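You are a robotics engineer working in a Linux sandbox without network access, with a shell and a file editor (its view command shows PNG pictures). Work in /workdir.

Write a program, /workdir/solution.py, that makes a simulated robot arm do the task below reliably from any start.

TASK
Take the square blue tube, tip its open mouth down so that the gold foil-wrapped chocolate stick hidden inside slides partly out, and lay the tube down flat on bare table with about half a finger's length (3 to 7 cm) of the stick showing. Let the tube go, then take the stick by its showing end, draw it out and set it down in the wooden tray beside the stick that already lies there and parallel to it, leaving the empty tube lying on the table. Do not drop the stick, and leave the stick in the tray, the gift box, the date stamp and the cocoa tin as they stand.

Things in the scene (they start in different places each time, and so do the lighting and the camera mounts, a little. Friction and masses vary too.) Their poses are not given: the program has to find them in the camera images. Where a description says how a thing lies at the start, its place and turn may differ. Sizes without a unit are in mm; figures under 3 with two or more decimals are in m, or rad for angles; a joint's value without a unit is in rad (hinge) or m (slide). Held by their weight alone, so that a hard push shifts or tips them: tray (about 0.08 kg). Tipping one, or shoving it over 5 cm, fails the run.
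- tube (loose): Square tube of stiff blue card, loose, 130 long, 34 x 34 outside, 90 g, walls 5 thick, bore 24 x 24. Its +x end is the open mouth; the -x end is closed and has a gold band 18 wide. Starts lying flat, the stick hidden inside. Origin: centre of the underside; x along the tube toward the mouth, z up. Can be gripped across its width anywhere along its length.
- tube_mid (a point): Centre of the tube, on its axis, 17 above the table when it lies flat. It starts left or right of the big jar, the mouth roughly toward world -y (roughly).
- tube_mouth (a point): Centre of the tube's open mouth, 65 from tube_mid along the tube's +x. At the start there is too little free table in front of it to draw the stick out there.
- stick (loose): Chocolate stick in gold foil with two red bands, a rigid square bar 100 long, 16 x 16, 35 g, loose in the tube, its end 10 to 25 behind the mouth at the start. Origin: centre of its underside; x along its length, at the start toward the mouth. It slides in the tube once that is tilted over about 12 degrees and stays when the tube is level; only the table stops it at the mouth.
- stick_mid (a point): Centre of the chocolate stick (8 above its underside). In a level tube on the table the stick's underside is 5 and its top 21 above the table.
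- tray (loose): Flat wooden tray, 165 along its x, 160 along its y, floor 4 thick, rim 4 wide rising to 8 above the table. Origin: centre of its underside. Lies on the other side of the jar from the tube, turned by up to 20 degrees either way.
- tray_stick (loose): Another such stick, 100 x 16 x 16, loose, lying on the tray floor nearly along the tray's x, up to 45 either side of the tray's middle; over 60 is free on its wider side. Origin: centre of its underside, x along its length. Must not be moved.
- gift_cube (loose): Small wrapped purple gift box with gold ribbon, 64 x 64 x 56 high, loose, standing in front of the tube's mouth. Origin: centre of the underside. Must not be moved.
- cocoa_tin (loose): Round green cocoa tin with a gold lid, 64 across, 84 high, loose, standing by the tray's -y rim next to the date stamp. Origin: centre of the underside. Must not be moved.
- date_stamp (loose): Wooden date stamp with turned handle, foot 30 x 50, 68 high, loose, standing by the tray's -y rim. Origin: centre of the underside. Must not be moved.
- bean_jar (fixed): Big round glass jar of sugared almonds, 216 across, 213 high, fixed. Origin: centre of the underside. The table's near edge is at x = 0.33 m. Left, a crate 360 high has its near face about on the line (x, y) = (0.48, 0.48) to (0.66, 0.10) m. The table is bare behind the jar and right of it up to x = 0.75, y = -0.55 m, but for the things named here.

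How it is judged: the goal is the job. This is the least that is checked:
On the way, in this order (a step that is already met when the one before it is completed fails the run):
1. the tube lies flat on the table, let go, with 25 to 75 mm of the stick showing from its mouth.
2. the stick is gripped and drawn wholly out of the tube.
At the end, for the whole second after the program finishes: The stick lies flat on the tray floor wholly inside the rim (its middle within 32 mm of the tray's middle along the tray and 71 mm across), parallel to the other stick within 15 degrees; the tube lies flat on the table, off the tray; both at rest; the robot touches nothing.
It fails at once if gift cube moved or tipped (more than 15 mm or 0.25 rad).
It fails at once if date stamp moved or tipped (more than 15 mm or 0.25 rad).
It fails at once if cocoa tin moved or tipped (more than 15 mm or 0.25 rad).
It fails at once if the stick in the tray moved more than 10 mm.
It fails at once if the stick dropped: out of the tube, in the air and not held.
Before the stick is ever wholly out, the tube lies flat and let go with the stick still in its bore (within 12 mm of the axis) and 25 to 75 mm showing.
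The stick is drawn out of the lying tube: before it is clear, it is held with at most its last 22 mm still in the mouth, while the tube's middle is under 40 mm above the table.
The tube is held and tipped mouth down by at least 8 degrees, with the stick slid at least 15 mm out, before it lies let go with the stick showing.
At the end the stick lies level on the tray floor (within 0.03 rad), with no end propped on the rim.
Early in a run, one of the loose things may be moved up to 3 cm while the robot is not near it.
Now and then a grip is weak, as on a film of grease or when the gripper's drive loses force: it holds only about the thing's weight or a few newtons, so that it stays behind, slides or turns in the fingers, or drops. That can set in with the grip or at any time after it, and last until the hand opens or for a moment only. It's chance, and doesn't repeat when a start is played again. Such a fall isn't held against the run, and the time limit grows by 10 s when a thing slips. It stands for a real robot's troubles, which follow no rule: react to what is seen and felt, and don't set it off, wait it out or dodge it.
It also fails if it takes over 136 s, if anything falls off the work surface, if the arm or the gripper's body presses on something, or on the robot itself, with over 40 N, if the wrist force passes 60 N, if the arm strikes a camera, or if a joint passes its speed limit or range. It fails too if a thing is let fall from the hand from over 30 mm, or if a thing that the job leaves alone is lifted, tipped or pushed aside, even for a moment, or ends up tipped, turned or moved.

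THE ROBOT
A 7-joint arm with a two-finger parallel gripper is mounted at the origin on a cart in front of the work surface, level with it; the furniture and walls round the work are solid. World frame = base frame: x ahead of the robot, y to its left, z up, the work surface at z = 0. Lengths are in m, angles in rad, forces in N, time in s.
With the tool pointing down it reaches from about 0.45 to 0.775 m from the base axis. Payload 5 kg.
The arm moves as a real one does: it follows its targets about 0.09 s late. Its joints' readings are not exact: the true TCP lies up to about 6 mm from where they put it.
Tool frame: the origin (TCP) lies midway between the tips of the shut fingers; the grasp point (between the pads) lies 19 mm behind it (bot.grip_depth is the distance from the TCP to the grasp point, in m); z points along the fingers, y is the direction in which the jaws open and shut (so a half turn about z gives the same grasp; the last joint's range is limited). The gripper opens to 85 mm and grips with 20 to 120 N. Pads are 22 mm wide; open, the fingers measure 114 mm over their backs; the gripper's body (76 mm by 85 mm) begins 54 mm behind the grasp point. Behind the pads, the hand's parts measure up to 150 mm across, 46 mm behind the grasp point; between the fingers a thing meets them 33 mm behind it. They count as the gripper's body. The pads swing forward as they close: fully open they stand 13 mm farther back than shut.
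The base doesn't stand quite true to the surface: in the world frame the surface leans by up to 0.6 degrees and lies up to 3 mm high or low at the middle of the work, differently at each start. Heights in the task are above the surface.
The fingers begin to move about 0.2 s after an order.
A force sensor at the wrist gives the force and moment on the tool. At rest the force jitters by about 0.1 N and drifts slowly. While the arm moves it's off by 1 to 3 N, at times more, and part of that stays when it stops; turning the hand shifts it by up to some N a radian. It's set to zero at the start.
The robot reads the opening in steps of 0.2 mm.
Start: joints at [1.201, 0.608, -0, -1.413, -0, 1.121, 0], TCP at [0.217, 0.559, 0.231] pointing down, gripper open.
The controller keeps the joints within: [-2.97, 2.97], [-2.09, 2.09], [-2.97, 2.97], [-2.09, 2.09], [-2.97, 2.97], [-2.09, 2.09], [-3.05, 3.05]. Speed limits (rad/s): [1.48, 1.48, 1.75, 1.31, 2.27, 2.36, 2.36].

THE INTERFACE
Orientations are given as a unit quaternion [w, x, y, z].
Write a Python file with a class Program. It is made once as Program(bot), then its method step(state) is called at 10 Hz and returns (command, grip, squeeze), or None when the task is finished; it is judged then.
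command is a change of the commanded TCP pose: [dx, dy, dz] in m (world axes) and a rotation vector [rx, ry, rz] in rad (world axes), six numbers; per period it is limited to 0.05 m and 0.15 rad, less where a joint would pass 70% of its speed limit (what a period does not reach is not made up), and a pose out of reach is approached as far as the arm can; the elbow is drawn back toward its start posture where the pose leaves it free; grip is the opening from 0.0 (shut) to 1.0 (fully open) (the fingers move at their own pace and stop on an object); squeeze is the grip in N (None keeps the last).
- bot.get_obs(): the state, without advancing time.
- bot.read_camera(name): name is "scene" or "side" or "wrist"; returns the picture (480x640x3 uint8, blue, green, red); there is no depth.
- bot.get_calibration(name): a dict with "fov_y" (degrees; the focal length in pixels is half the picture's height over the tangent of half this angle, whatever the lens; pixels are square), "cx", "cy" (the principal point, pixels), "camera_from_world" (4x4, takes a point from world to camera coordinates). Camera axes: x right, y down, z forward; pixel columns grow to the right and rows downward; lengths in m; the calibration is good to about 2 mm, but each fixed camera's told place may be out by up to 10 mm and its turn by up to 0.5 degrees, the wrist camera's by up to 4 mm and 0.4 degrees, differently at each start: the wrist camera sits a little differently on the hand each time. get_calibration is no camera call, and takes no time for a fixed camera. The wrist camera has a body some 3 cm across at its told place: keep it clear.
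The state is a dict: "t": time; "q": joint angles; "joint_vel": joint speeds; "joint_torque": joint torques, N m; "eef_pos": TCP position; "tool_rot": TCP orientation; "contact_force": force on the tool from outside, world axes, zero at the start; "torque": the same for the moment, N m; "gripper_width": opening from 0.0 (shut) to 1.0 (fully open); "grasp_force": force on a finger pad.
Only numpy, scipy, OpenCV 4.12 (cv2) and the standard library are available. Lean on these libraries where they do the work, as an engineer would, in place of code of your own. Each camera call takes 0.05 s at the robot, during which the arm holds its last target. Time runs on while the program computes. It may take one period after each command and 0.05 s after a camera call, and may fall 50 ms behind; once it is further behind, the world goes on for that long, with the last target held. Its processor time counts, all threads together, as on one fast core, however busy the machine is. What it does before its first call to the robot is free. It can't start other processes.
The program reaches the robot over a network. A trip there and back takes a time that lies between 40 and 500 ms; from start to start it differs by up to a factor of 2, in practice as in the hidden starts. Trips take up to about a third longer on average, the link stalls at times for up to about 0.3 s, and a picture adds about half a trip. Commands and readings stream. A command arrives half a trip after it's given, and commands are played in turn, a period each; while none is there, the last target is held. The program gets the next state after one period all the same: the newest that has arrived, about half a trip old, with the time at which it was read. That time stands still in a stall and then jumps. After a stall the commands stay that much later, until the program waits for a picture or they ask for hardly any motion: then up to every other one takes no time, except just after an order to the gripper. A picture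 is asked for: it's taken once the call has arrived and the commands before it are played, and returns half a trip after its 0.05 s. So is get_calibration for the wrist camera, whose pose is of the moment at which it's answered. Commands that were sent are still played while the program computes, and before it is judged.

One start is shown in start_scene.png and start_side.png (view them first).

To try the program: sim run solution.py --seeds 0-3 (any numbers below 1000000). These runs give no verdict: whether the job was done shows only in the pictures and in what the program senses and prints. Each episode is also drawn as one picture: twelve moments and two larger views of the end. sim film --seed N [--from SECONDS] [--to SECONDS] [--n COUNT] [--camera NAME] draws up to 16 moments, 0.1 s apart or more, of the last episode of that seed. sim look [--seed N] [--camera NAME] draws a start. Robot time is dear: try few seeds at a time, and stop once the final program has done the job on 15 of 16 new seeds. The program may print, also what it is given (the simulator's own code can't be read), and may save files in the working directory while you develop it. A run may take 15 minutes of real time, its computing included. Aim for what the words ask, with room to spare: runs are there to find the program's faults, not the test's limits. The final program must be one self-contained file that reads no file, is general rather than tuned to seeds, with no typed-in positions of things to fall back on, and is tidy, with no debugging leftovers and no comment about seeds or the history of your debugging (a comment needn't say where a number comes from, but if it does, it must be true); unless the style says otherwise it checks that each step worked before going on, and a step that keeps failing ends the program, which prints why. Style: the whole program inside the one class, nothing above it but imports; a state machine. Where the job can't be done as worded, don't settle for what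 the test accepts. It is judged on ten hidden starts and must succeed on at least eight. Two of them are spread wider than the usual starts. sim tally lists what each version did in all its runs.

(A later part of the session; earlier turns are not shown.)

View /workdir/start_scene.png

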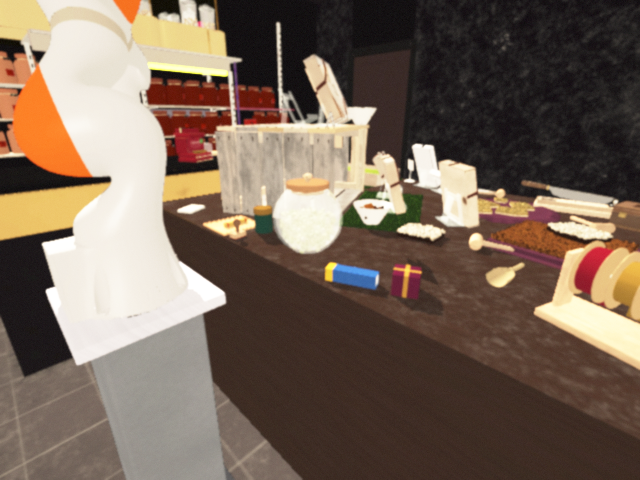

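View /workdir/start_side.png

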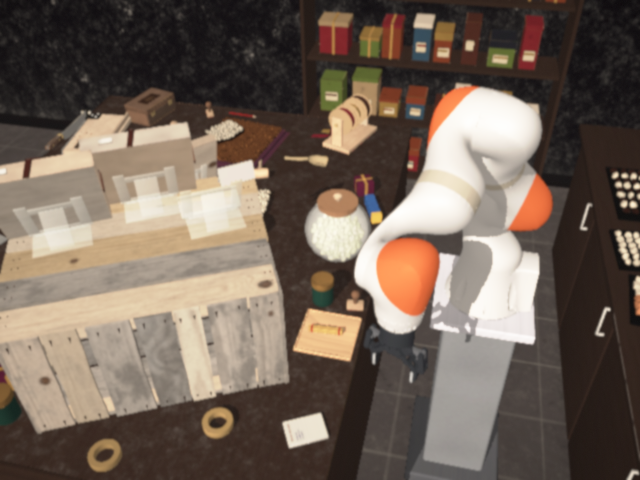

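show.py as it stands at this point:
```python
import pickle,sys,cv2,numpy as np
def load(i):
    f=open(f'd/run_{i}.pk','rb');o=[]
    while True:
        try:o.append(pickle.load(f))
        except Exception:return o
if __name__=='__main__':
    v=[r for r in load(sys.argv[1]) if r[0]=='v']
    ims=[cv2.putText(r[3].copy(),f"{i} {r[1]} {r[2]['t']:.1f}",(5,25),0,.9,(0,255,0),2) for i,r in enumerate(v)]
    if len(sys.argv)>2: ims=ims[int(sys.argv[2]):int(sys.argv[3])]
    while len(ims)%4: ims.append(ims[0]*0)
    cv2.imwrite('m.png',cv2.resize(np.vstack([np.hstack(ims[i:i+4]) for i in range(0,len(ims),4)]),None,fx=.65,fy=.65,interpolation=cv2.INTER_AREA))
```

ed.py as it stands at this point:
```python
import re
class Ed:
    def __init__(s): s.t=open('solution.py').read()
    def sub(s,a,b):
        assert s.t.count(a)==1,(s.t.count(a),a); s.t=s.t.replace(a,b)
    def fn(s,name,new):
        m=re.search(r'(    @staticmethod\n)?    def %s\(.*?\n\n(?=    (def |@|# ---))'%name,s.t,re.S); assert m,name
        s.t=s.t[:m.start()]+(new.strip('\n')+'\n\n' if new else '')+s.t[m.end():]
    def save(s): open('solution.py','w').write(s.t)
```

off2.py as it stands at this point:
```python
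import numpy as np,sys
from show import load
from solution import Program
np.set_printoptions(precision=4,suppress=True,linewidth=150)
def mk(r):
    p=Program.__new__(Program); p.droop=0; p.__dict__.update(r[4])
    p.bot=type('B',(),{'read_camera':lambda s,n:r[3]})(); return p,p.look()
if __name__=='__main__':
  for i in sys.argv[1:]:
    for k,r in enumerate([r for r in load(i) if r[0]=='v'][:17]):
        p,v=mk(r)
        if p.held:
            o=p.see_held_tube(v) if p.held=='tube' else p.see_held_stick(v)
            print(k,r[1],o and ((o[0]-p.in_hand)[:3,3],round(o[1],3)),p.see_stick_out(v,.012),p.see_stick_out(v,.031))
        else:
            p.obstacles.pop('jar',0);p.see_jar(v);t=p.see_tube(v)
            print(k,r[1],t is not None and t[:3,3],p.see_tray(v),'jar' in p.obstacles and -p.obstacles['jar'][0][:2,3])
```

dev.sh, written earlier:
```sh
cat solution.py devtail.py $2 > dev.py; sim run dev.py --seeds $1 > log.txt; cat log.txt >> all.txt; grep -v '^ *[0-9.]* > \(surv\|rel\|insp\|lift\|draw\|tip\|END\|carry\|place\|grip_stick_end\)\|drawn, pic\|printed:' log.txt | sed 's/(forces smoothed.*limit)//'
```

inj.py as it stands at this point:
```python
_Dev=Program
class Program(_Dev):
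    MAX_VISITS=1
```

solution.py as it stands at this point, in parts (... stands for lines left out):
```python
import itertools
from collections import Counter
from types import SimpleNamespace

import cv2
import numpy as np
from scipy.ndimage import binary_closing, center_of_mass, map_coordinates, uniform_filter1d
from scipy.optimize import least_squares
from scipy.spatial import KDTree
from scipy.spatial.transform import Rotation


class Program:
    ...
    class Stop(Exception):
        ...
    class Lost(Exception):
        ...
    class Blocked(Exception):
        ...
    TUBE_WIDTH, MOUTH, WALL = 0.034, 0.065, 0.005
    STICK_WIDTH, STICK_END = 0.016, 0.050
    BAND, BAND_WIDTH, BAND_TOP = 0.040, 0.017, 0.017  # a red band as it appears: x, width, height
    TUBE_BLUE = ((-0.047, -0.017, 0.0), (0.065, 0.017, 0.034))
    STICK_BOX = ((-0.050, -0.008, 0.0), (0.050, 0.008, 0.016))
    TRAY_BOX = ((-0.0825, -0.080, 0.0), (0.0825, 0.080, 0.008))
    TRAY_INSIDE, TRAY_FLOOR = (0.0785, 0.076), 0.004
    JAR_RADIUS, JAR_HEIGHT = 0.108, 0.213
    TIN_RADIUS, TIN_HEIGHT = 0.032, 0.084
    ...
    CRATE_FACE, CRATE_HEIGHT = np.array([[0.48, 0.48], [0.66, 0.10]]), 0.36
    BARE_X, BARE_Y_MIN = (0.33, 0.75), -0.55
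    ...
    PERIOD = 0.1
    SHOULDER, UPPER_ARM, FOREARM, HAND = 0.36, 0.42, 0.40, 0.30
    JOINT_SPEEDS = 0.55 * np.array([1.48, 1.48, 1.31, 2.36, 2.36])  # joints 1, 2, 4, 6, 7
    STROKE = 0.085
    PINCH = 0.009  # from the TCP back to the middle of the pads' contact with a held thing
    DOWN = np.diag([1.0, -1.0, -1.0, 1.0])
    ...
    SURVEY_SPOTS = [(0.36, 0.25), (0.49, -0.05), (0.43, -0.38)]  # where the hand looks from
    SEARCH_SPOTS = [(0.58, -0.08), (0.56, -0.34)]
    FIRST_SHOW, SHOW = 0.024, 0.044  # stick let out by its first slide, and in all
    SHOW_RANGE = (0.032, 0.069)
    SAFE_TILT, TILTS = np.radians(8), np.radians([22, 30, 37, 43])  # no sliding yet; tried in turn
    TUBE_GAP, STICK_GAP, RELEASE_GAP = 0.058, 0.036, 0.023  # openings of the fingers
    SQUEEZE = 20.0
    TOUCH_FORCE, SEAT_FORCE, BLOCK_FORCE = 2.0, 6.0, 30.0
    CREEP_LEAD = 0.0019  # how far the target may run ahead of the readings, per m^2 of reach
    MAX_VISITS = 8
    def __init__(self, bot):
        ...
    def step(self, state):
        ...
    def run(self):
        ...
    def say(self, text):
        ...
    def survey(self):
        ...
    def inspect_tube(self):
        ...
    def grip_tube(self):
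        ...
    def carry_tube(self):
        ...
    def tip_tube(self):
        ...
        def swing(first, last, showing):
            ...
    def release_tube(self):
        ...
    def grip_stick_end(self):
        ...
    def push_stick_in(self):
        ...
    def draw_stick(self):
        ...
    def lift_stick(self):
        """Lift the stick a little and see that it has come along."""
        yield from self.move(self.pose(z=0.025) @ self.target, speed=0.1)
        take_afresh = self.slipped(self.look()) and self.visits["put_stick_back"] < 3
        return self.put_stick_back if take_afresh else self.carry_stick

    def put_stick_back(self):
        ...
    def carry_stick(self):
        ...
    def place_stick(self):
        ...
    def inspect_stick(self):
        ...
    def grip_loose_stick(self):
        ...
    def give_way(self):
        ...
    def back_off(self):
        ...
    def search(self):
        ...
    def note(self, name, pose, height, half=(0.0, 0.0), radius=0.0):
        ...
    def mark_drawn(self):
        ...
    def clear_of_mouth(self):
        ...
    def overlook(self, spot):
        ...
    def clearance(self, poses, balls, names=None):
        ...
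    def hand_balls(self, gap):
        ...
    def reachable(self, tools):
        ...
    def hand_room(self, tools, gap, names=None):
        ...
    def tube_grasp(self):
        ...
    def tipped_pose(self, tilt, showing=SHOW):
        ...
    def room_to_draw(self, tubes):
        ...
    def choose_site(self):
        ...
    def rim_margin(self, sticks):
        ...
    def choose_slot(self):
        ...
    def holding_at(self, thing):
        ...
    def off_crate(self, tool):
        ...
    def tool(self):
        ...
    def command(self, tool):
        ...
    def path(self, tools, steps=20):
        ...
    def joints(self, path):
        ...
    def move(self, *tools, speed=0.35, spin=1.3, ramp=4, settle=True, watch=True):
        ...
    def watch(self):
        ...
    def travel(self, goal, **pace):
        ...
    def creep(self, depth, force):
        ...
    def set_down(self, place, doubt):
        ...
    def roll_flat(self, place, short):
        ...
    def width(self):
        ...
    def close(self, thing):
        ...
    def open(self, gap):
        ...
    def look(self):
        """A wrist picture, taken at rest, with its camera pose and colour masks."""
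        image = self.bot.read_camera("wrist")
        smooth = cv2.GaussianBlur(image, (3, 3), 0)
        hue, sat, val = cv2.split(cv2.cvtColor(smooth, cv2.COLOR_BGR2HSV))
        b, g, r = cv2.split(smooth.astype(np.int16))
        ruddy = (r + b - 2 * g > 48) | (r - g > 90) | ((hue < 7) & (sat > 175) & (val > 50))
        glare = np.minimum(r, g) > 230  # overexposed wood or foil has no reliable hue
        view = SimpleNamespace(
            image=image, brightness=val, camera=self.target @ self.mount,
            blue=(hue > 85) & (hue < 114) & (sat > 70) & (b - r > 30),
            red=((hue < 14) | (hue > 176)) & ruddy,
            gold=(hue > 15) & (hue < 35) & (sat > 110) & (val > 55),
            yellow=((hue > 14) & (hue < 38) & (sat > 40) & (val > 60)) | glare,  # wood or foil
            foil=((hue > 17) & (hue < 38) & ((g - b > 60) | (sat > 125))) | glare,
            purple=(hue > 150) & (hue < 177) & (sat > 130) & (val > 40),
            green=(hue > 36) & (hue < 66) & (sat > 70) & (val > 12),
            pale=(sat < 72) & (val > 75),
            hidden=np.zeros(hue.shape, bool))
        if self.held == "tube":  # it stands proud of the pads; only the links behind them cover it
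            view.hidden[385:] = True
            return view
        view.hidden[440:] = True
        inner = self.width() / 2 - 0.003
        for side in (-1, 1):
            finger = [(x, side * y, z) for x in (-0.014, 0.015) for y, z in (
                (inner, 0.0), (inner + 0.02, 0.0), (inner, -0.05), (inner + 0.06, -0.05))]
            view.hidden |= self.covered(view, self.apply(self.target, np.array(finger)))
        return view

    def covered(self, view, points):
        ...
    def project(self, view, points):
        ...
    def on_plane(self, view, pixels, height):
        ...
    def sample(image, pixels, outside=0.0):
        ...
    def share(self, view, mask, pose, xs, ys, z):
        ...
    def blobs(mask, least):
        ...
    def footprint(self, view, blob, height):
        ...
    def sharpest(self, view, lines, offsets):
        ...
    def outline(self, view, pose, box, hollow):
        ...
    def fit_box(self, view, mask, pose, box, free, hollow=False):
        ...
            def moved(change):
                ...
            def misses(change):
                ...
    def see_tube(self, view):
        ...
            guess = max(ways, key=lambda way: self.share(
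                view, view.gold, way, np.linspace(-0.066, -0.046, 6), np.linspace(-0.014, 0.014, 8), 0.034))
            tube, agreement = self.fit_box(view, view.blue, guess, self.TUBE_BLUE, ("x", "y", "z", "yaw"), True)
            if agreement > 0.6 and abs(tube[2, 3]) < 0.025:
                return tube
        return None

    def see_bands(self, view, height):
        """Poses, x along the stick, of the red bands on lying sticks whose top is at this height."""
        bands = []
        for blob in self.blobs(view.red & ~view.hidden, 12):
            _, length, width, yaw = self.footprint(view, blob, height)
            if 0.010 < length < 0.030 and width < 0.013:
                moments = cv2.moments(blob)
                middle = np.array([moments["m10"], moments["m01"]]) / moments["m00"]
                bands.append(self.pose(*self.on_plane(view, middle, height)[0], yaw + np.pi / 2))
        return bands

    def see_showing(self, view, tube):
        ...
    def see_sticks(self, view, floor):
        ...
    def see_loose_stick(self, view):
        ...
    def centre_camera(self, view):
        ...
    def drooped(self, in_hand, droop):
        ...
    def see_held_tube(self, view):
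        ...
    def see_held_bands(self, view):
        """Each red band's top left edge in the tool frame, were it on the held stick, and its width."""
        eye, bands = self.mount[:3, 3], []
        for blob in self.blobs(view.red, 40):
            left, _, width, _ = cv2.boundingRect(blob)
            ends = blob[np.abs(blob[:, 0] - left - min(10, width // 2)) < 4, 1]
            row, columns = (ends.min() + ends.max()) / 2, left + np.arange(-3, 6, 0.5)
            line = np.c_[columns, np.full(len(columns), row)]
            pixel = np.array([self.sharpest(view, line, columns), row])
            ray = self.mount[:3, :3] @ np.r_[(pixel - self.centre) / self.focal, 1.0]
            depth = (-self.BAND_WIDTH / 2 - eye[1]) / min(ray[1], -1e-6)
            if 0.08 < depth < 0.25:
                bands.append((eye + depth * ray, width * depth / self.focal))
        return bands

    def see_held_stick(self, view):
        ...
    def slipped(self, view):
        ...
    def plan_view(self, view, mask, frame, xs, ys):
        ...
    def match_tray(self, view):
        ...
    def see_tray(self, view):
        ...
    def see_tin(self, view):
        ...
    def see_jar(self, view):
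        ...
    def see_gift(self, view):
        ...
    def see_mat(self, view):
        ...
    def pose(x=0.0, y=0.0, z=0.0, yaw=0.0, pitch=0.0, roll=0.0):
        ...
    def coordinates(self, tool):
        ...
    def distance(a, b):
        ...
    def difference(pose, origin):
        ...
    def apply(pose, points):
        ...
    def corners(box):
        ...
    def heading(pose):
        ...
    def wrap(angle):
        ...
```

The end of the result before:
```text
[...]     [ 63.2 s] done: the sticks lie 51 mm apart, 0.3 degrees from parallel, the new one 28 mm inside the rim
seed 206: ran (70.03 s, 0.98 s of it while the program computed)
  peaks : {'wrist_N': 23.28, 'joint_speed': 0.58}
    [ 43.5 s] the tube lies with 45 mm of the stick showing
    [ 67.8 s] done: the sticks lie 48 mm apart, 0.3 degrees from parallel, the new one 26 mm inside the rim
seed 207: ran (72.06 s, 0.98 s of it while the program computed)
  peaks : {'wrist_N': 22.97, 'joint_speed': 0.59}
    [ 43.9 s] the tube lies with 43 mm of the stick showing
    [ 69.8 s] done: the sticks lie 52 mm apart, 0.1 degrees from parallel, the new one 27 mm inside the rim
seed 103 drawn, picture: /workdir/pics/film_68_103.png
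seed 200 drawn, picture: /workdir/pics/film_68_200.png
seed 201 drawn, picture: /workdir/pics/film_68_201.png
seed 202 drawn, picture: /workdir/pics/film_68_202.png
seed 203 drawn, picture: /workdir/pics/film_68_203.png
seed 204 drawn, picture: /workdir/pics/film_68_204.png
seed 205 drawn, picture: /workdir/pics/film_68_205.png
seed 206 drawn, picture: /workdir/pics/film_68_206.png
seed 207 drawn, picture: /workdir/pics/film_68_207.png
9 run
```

```bash
cd /workdir; sim film --seed 103 --from 14 --to 26 --n 8 --camera wrist; cp pics/$(ls -t pics|head -1) a.png; sim film --seed 103 --from 74 --to 94 --n 8 --camera wrist; cp pics/$(ls -t pics|head -1) b.png; python3 -c "
import cv2,numpy as np
cv2.imwrite('m2.png',np.vstack([cv2.imread('a.png'),cv2.imread('b.png')]))"; sed -i 's/MAX_VISITS=1/MAX_VISITS=3/' inj.py; sh dev.sh 103 inj.py; python3 show.py 461565 3 19
```

View /workdir/m.png

View /workdir/m2.png

```text
picture: /workdir/pics/part_3_103.png
picture: /workdir/pics/part_4_103.png
seed 103: ran (96.6 s, 1.12 s of it while the program computed)
  peaks : {'wrist_N': 23.12, 'joint_speed': 0.53}
    id 461565
    [ 10.9 s] the tube lies with 0 mm of the stick showing
      10.9 > grip_tube [ 0.487 -0.435  0.147 -1.303  0.     0.   ]
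         {'tray': [0.462, 0.22], 'tin': [0.518, 0.087], 'jar': [0.476, -0.095], 'gift': [0.525, -0.527]} site [ 0.615  -0.28    0.     -1.5708] [0.0319]
           held [-0.3, 0.2, -0.5, 0.016] 20.1
           held [-0.2, 0.2, -0.5, 0.015] 20.0
           creep 3.5 of 9.3 in 3.0s
           held [-0.3, 0.3, -0.5, 0.016] 21.1
           held [-0.1, 0.2, -0.1, 0.014] 20.1
    [ 39.1 s] the tube lies with 45 mm of the stick showing
           held None 23.4
    [ 48.4 s] the stick is not where the hand should hold it
      48.4 > put_stick_back [ 0.614 -0.421  0.01   1.567  0.     0.   ]
           creep 3.8 of 8.0 in 3.1s
      56.2 > grip_loose_stick [ 0.614 -0.42   0.229  1.566  0.     0.   ]
           creep 4.0 of 4.0 in 2.9s
           held None 21.1
    [ 65.1 s] the stick is not where the hand should hold it
      65.1 > put_stick_back [ 0.614 -0.398  0.031  1.556  0.     0.   ]
           creep 4.0 of 8.0 in 3.1s
      73.0 > search [ 0.612 -0.423  0.24   1.526 -0.005  0.   ]
      79.1 > grip_loose_stick [ 0.612 -0.421  0.229  1.561  0.     0.   ]
           creep 4.0 of 4.0 in 3.0s
           held None 21.1
    [ 88.3 s] the stick is not where the hand should hold it
      88.3 > put_stick_back [ 0.614 -0.399  0.03   1.558  0.     0.   ]
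           creep 4.0 of 8.0 in 3.0s
    [ 94.8 s] stopped in inspect_stick: this step keeps failing
1 run
```

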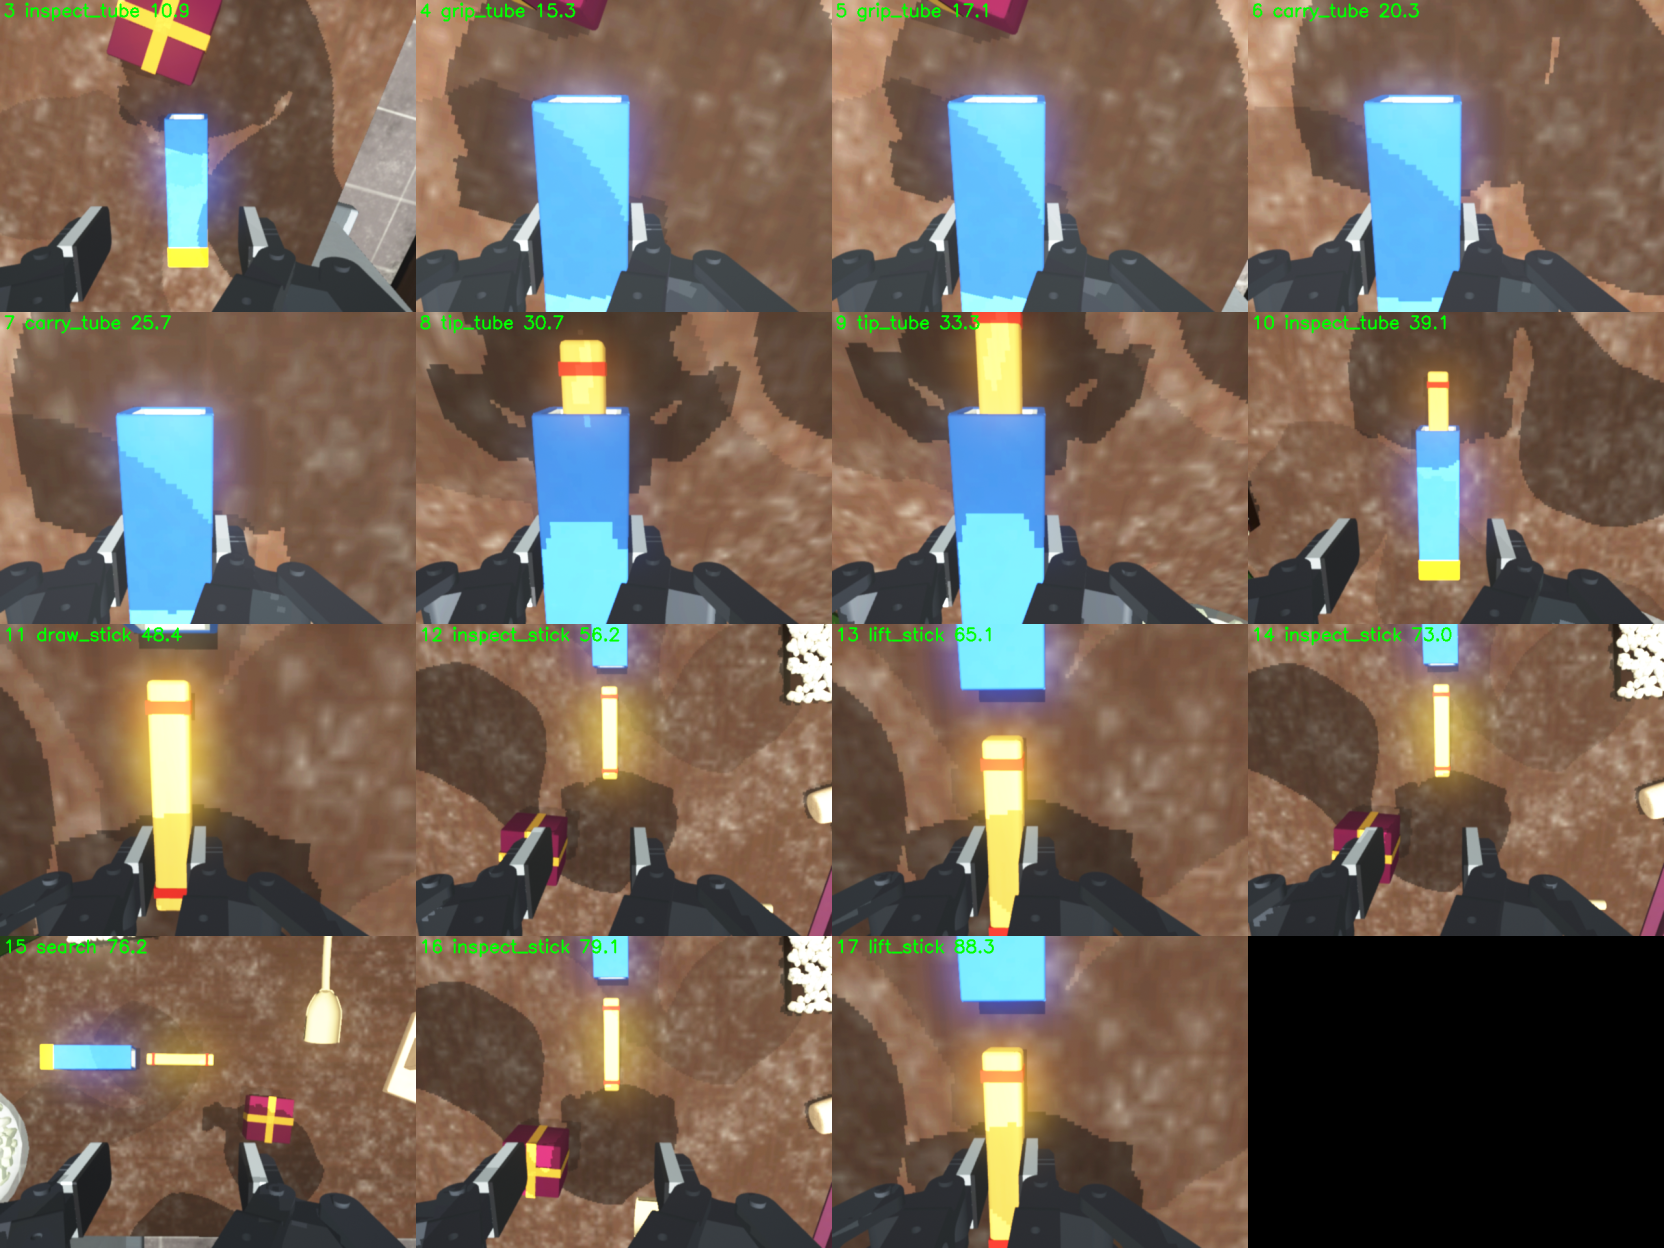

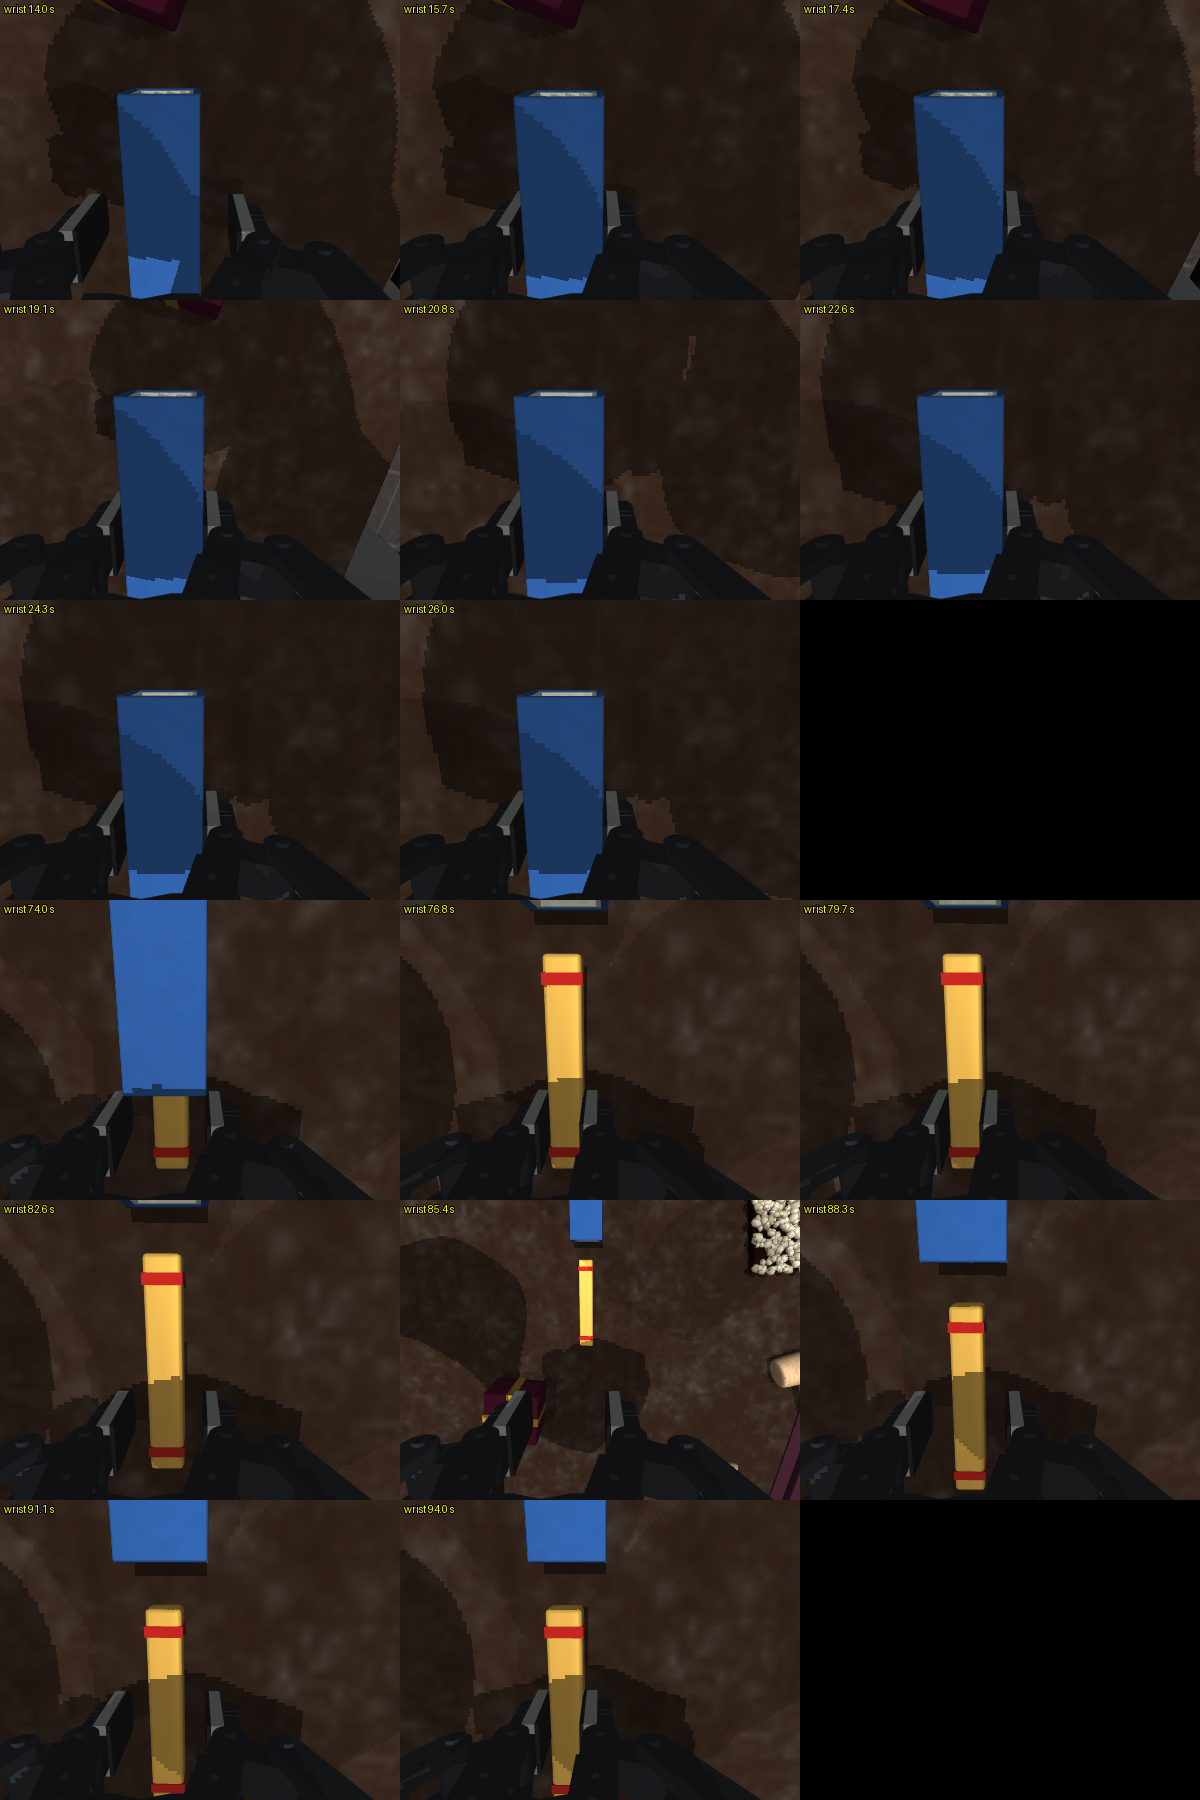

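```bash
cd /workdir; python3 - <<'E'
from ed import Ed
e=Ed()
e.sub("center_of_mass, ","")
e.sub("        view = SimpleNamespace(","""        # In glare a red band turns orange, but it is still a gap in the foil's green channel.
        dip = cv2.morphologyEx(g, cv2.MORPH_BLACKHAT, np.ones((31, 31)))
        washed_out = (r > 245) & (r - g > 50) & (dip > 45) & (hue < 20)
        view = SimpleNamespace(""")
e.sub("red=((hue < 14) | (hue > 176)) & ruddy,","red=(((hue < 14) | (hue > 176)) & ruddy) | washed_out,")
e.sub('self.visits["put_stick_back"] < 3','self.visits["put_stick_back"] < 2')
e.save()
from off2 import *
import cv2
V=[r for r in load('461565') if r[0]=='v'];o=[]
for k in (11,12,13,14):
    p,v=mk(V[k]);im=v.image.copy();im[v.red]=(255,0,0);o.append(im[50:,150:400])
    if p.held: h=p.see_held_stick(v);print(h and ((h[0]-p.in_hand)[:3,3],h[1]))
cv2.imwrite('m.png',np.hstack(o))
E
OMP_NUM_THREADS=1 python3 off6.py | sed "s/, ('[a-z]*', '[a-z0-9]*', [34])//g" | grep "'"
```

View /workdir/m.png

```text
(array([-0.0026,  0.    ,  0.0004]), np.float64(0.015231427173951612))
(array([0.0001, 0.    , 0.0019]), np.float64(-0.006035059064263168))
445265 [[27, 34, 34], ('dim', 'out14', 8), ('warm', 'ls21', None)]
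436475 [[24, 36], ('bri', 'tray', None), ('bri', 'tin', None), ('bri', 'tr13', None), ('bri', 'ls15', None), ('warm', 'tray', None), ('warm', 'tin', None)]
461565 [[26, 34], ('dim', 'hs11', None), ('dim', 'ls12', None), ('dim', 'hs13', None), ('dim', 'ls14', None), ('dim', 'ls16', None), ('dim', 'hs17', None), ('bri', 'hs11', None), ('bri', 'ls12', None), ('bri', 'hs13', None), ('bri', 'ls14', None), ('bri', 'hs17', None), ('cold', 'hs11', None), ('cold', 'ls12', None), ('cold', 'hs13', None), ('cold', 'ls14', None), ('cold', 'ls16', None), ('cold', 'hs17', None)]
460809 [[25, 34], ('bri', 'ls15', None)]
453168 [[23, 34], ('dim', 'tray', None), ('dim', 'tin', None), ('warm', 'tray', None), ('warm', 'tin', None)]
462628 [[27, 34], ('bri', 'ls15', None)]
459308 [[31, 34], ('dim', 'it10', 21)]
456250 [[26, 36], ('bri', 'tray', None), ('bri', 'tin', None)]
460060 [[25, 34], ('dim', 'it12', 7), ('bri', 'tray', None), ('bri', 'tin', None), ('bri', 'ls25', None), ('warm', 'ls25', None)]
458387 [[24, 36], ('bri', 'tray', None), ('bri', 'tin', None)]
456314 [[0, 22, 34], ('dim', 'it3', 5), ('bri', 'ls16', None)]
452648 [[27, 34], ('dim', 'it10', 45)]
444439 [[26, 34], ('dim', 'it10', 36), ('bri', 'it3', 9)]
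451306 [[31, 34], ('dim', 'it10', 46), ('dim', 'it11', 73), ('bri', 'it3', 19)]
452702 [[23, 36], ('bri', 'it3', 53), ('cold', 'it3', 19)]
449437 [[30, 34], ('warm', 'ls15', None)]
```

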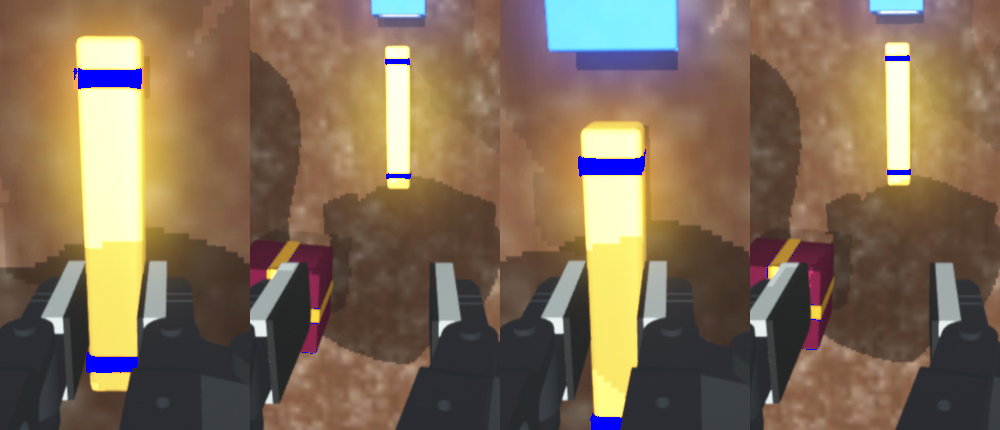

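```bash
cd /workdir; python3 - <<'E'
from ed import Ed
e=Ed()
e.sub("red=(((hue < 14) | (hue > 176)) & ruddy) | washed_out,","red=((hue < 14) | (hue > 176)) & ruddy,\n            orange=(r > 235) & (r - g > 50) & (dip > 45) & (hue < 20),")
e.sub("        washed_out = (r > 245) & (r - g > 50) & (dip > 45) & (hue < 20)\n","")
e.sub("    def see_bands(self",'''    def band_blobs(self, view, least):
        """Patches that may be red bands: the plainly red ones first, then those eked out with orange."""
        return self.blobs(view.red, least) + self.blobs(view.red | view.orange, least)

    def see_bands(self''')
e.sub("self.blobs(view.red & ~view.hidden, 12)","self.band_blobs(view, 12)")
e.sub('''                bands.append(self.pose(*self.on_plane(view, middle, height)[0], yaw + np.pi / 2))
''','''                band = self.pose(*self.on_plane(view, middle, height)[0], yaw + np.pi / 2)
                is_new = all(self.distance(band, other) > 0.01 for other in bands)
                if is_new and not view.hidden[int(middle[1]), int(middle[0])]:
                    bands.append(band)
''')
e.sub("self.blobs(view.red, 40)","self.band_blobs(view, 40)")
e.save()
E
OMP_NUM_THREADS=1 python3 off6.py | sed "s/, ('[a-z]*', '[a-z0-9]*', [34])//g" | grep "'"|cut -c1-200; python3 -m pyflakes solution.py; awk 'length>120' solution.py; sim run solution.py --seeds 103,300-307 | sed 's/(forces smoothed.*limit)//' | grep -v "printed\|with [0-9] mm"
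```

```text
445265 [[27, 34, 34], ('dim', 'out14', 8)]
461565 [[26, 34], ('dim', 'hs11', None), ('dim', 'ls12', None), ('dim', 'hs13', None), ('dim', 'ls14', None), ('dim', 'ls16', None), ('dim', 'hs17', None), ('bri', 'hs11', None), ('bri', 'ls12', None)
453168 [[23, 34], ('dim', 'tray', None), ('dim', 'tin', None)]
459308 [[31, 34], ('dim', 'it10', 21)]
460060 [[25, 34], ('dim', 'it12', 7)]
456314 [[0, 22, 34], ('dim', 'it3', 5)]
452648 [[27, 34], ('dim', 'it10', 45)]
444439 [[26, 34], ('dim', 'it10', 36), ('bri', 'it3', 9)]
451306 [[31, 34], ('dim', 'it10', 46), ('dim', 'it11', 73), ('bri', 'it3', 19)]
452702 [[23, 36], ('bri', 'it3', 53), ('cold', 'it3', 19)]
seed 103: ran (72.98 s, 1.07 s of it while the program computed)
  peaks : {'wrist_N': 22.69, 'joint_speed': 0.53}
    [ 39.2 s] the tube lies with 45 mm of the stick showing
    [ 70.7 s] done: the sticks lie 51 mm apart, 0.1 degrees from parallel, the new one 26 mm inside the rim
seed 300: ran (66.65 s, 1.11 s of it while the program computed)
  peaks : {'wrist_N': 22.59, 'joint_speed': 0.55}
    [ 36.2 s] the tube lies with 46 mm of the stick showing
    [ 64.7 s] done: the sticks lie 50 mm apart, 0.6 degrees from parallel, the new one 25 mm inside the rim
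seed 301: ran (75.45 s, 1.08 s of it while the program computed)
  peaks : {'wrist_N': 20.3, 'joint_speed': 0.53}
    [ 42.7 s] the tube lies with 44 mm of the stick showing
    [ 73.2 s] done: the sticks lie 45 mm apart, 1.0 degrees from parallel, the new one 21 mm inside the rim
seed 302: ran (61.4 s, 0.98 s of it while the program computed)
  peaks : {'wrist_N': 22.85, 'joint_speed': 0.55}
    [ 33.7 s] the tube lies with 46 mm of the stick showing
    [ 59.4 s] done: the sticks lie 45 mm apart, 0.0 degrees from parallel, the new one 22 mm inside the rim
seed 303: ran (86.73 s, 1.59 s of it while the program computed)
  peaks : {'wrist_N': 25.93, 'joint_speed': 0.55}
    [ 18.1 s] the grip on the tube gave: slid 20 mm, turned 0 degrees, 8 N
    [ 52.3 s] the tube lies with 45 mm of the stick showing
    [ 84.4 s] done: the sticks lie 50 mm apart, 0.1 degrees from parallel, the new one 25 mm inside the rim
seed 304: ran (67.08 s, 1.01 s of it while the program computed)
  peaks : {'wrist_N': 23.83, 'joint_speed': 0.59}
    [ 42.5 s] the tube lies with 45 mm of the stick showing
    [ 65.1 s] done: the sticks lie 45 mm apart, 0.4 degrees from parallel, the new one 23 mm inside the rim
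seed 305: ran (73.49 s, 1.04 s of it while the program computed)
  peaks : {'wrist_N': 26.47, 'joint_speed': 0.53}
    [ 39.9 s] the tube lies with 45 mm of the stick showing
    [ 71.2 s] done: the sticks lie 51 mm apart, 0.3 degrees from parallel, the new one 26 mm inside the rim
seed 306: ran (71.88 s, 1.04 s of it while the program computed)
  peaks : {'wrist_N': 25.48, 'joint_speed': 0.54}
    [ 42.2 s] the tube lies with 41 mm of the stick showing
    [ 69.7 s] done: the sticks lie 42 mm apart, 0.5 degrees from parallel, the new one 21 mm inside the rim
seed 307: ran (71.63 s, 1.02 s of it while the program computed)
  peaks : {'wrist_N': 23.1, 'joint_speed': 0.54}
    [ 45.7 s] the tube lies with 45 mm of the stick showing
    [ 69.4 s] done: the sticks lie 48 mm apart, 0.5 degrees from parallel, the new one 25 mm inside the rim
seed 103 drawn, picture: /workdir/pics/film_78_103.png
seed 300 drawn, picture: /workdir/pics/film_78_300.png
seed 301 drawn, picture: /workdir/pics/film_78_301.png
seed 302 drawn, picture: /workdir/pics/film_78_302.png
seed 303 drawn, picture: /workdir/pics/film_78_303.png
seed 304 drawn, picture: /workdir/pics/film_78_304.png
seed 305 drawn, picture: /workdir/pics/film_78_305.png
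seed 306 drawn, picture: /workdir/pics/film_78_306.png
seed 307 drawn, picture: /workdir/pics/film_78_307.png
9 run
```

```bash
cd /workdir; sim run solution.py --seeds 308-315 | sed 's/(forces smoothed.*limit)//' | grep -v "printed\|with [0-9] mm\|drawn, pic"; python3 - <<'E'
import cv2,glob,numpy as np
ims=[]
for s in range(300,316):
    im=cv2.imread(glob.glob(f'pics/film_*_{s}.png')[0])[675:]
    t=np.hstack([cv2.resize(im[:,:600],(300,225),interpolation=cv2.INTER_AREA),im[120:345,810:1000]])
    ims.append(cv2.putText(t,str(s),(5,20),0,.7,(0,255,0),2))
cv2.imwrite('m.png',np.vstack([np.hstack(ims[i:i+4]) for i in range(0,16,4)]))
E
sim tally | tail -12
```

View /workdir/m.png

View /workdir/pics/film_78_304.png

```text
seed 308: ran (71.22 s, 0.99 s of it while the program computed)
  peaks : {'wrist_N': 18.64, 'joint_speed': 0.55}
    [ 39.3 s] the tube lies with 46 mm of the stick showing
    [ 69.0 s] done: the sticks lie 43 mm apart, 0.4 degrees from parallel, the new one 23 mm inside the rim
seed 309: ran (8.7 s, 0.28 s of it while the program computed)
  peaks : {'wrist_N': 3.42, 'joint_speed': 0.54}
    [  6.8 s] stopped in inspect_tube: the hand cannot get at the tube where it lies
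seed 310: ran (66.76 s, 1.0 s of it while the program computed)
  peaks : {'wrist_N': 24.11, 'joint_speed': 0.6}
    [ 41.1 s] the tube lies with 46 mm of the stick showing
    [ 64.8 s] done: the sticks lie 44 mm apart, 0.0 degrees from parallel, the new one 16 mm inside the rim
seed 311: ran (63.91 s, 0.97 s of it while the program computed)
  peaks : {'wrist_N': 24.45, 'joint_speed': 0.58}
    [ 40.4 s] the tube lies with 45 mm of the stick showing
    [ 61.7 s] done: the sticks lie 51 mm apart, 0.2 degrees from parallel, the new one 23 mm inside the rim
seed 312: ran (75.95 s, 0.92 s of it while the program computed)
  peaks : {'wrist_N': 21.91, 'joint_speed': 0.59}
    [ 45.8 s] the tube lies with 45 mm of the stick showing
    [ 73.5 s] done: the sticks lie 49 mm apart, 0.4 degrees from parallel, the new one 22 mm inside the rim
seed 313: ran (65.04 s, 0.97 s of it while the program computed)
  peaks : {'wrist_N': 24.32, 'joint_speed': 0.59}
    [ 38.4 s] the tube lies with 45 mm of the stick showing
    [ 63.0 s] done: the sticks lie 50 mm apart, 0.2 degrees from parallel, the new one 27 mm inside the rim
seed 314: ran (65.87 s, 0.99 s of it while the program computed)
  peaks : {'wrist_N': 25.48, 'joint_speed': 0.54}
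    [ 35.9 s] the tube lies with 44 mm of the stick showing
    [ 63.7 s] done: the sticks lie 39 mm apart, 0.9 degrees from parallel, the new one 19 mm inside the rim
seed 315: ran (76.57 s, 0.97 s of it while the program computed)
  peaks : {'wrist_N': 22.31, 'joint_speed': 0.54}
    [ 49.8 s] the tube lies with 45 mm of the stick showing
    [ 74.4 s] done: the sticks lie 50 mm apart, 0.0 degrees from parallel, the new one 24 mm inside the rim
8 run
version 5, dev.py: 6 runs, on seeds 3-8; peak wrist force 52 N, highest fall 4 mm, largest shift of a thing to be left alone 0 mm
version 6, dev.py: 6 runs, on seeds 7,9-13; peak wrist force 28 N, highest fall 4 mm, largest shift of a thing to be left alone 0 mm
version 7, dev.py: 6 runs, on seeds 1-2,4-5,7,13; peak wrist force 66 N, highest fall 190 mm, largest shift of a thing to be left alone 0 mm
version 8, dev.py: 5 runs, on seeds 1-2,4,7,12; peak wrist force 63 N, highest fall 226 mm, largest shift of a thing to be left alone 0 mm
version 9, dev.py: 6 runs, on seeds 10,12,14-17; peak wrist force 30 N, highest fall 4 mm, largest shift of a thing to be left alone 0 mm
version 10, dev.py: 8 runs, on seeds 15,17-23; peak wrist force 25 N, highest fall 4 mm, largest shift of a thing to be left alone 0 mm
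version 11, dev.py: 2 runs, on seeds 2,23; peak wrist force 20 N, highest fall 4 mm, largest shift of a thing to be left alone 0 mm
version 12, solution.py: 8 runs, on seeds 100-107; peak wrist force 27 N, highest fall 4 mm, largest shift of a thing to be left alone 0 mm
version 13, dev.py: 1 runs, on seeds 103; peak wrist force 6 N, highest fall 0 mm, largest shift of a thing to be left alone 0 mm
version 14, solution.py: 9 runs, on seeds 103,200-207; peak wrist force 46 N, highest fall 4 mm, largest shift of a thing to be left alone 0 mm
version 15, dev.py: 1 runs, on seeds 103; peak wrist force 23 N, highest fall 0 mm, largest shift of a thing to be left alone 0 mm
version 16, solution.py as it stands: 17 runs, on seeds 103,300-315; peak wrist force 26 N, highest fall 4 mm, largest shift of a thing to be left alone 0 mm
```

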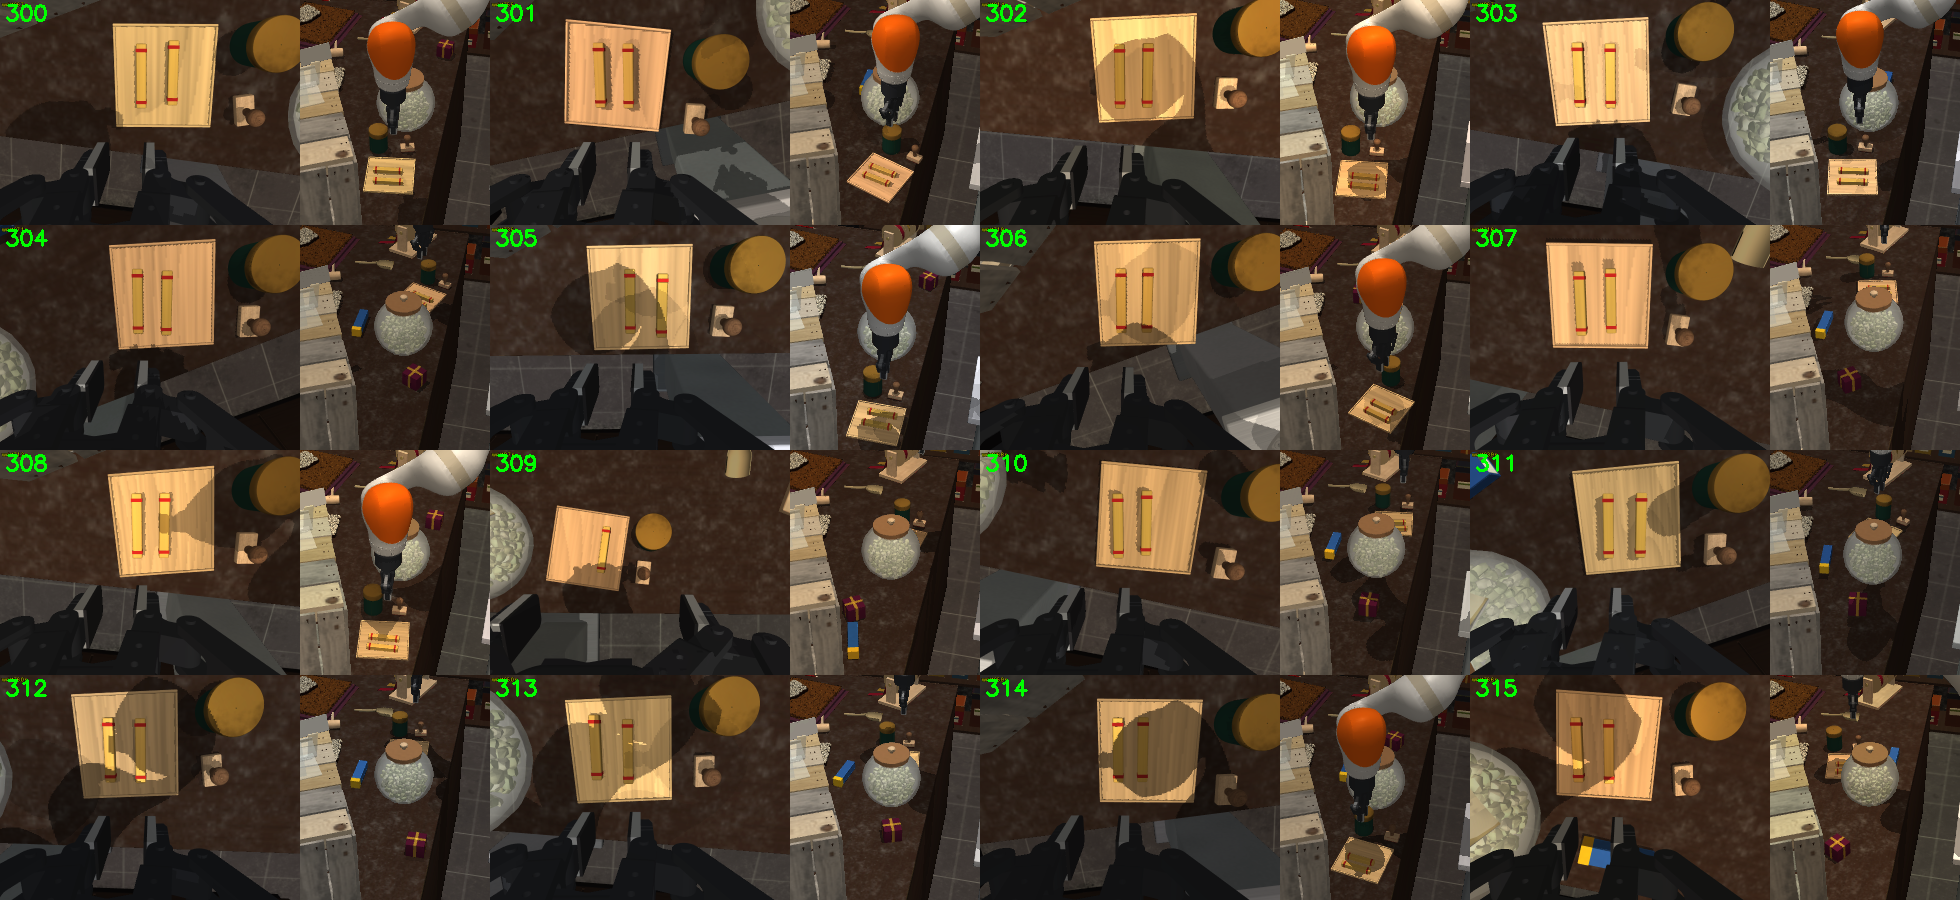

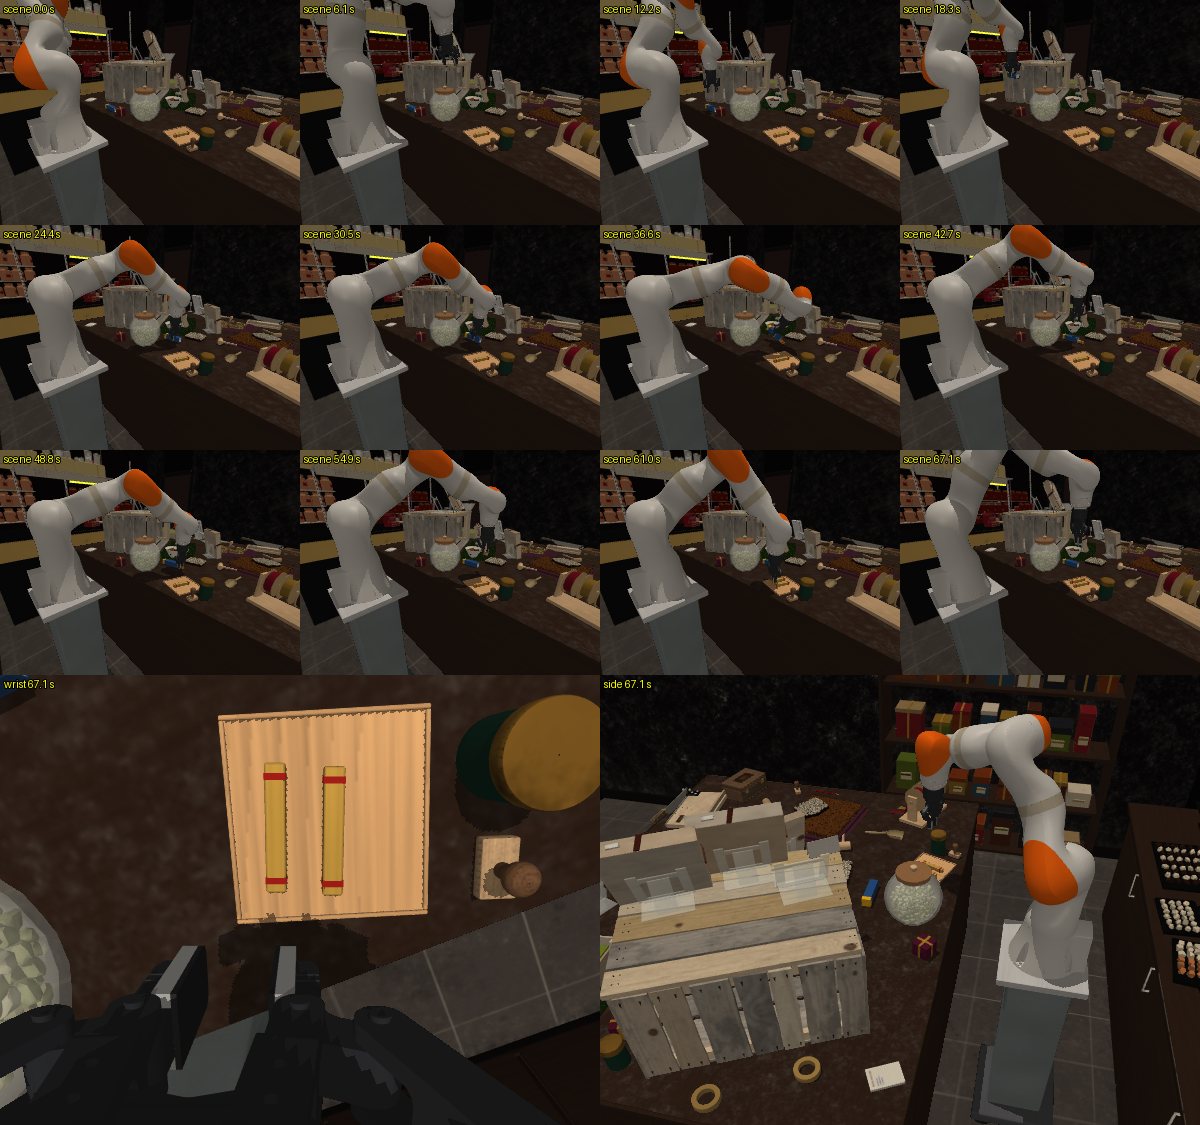

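```bash
cd /workdir; rm -rf d __pycache__ e[0-9]*.py ed.py off*.py ortho.py probe.py prev.py inj.py dev.py dev.sh devtail.py show.py tr.py log.txt all.txt a.png b.png m.png m2.png; ls; wc -l solution.py; sim tally | tail -1
```

```text
pics
solution.py
start_scene.png
start_side.png
1131 solution.py
version 16, solution.py as it stands: 17 runs, on seeds 103,300-315; peak wrist force 26 N, highest fall 4 mm, largest shift of a thing to be left alone 0 mm
```

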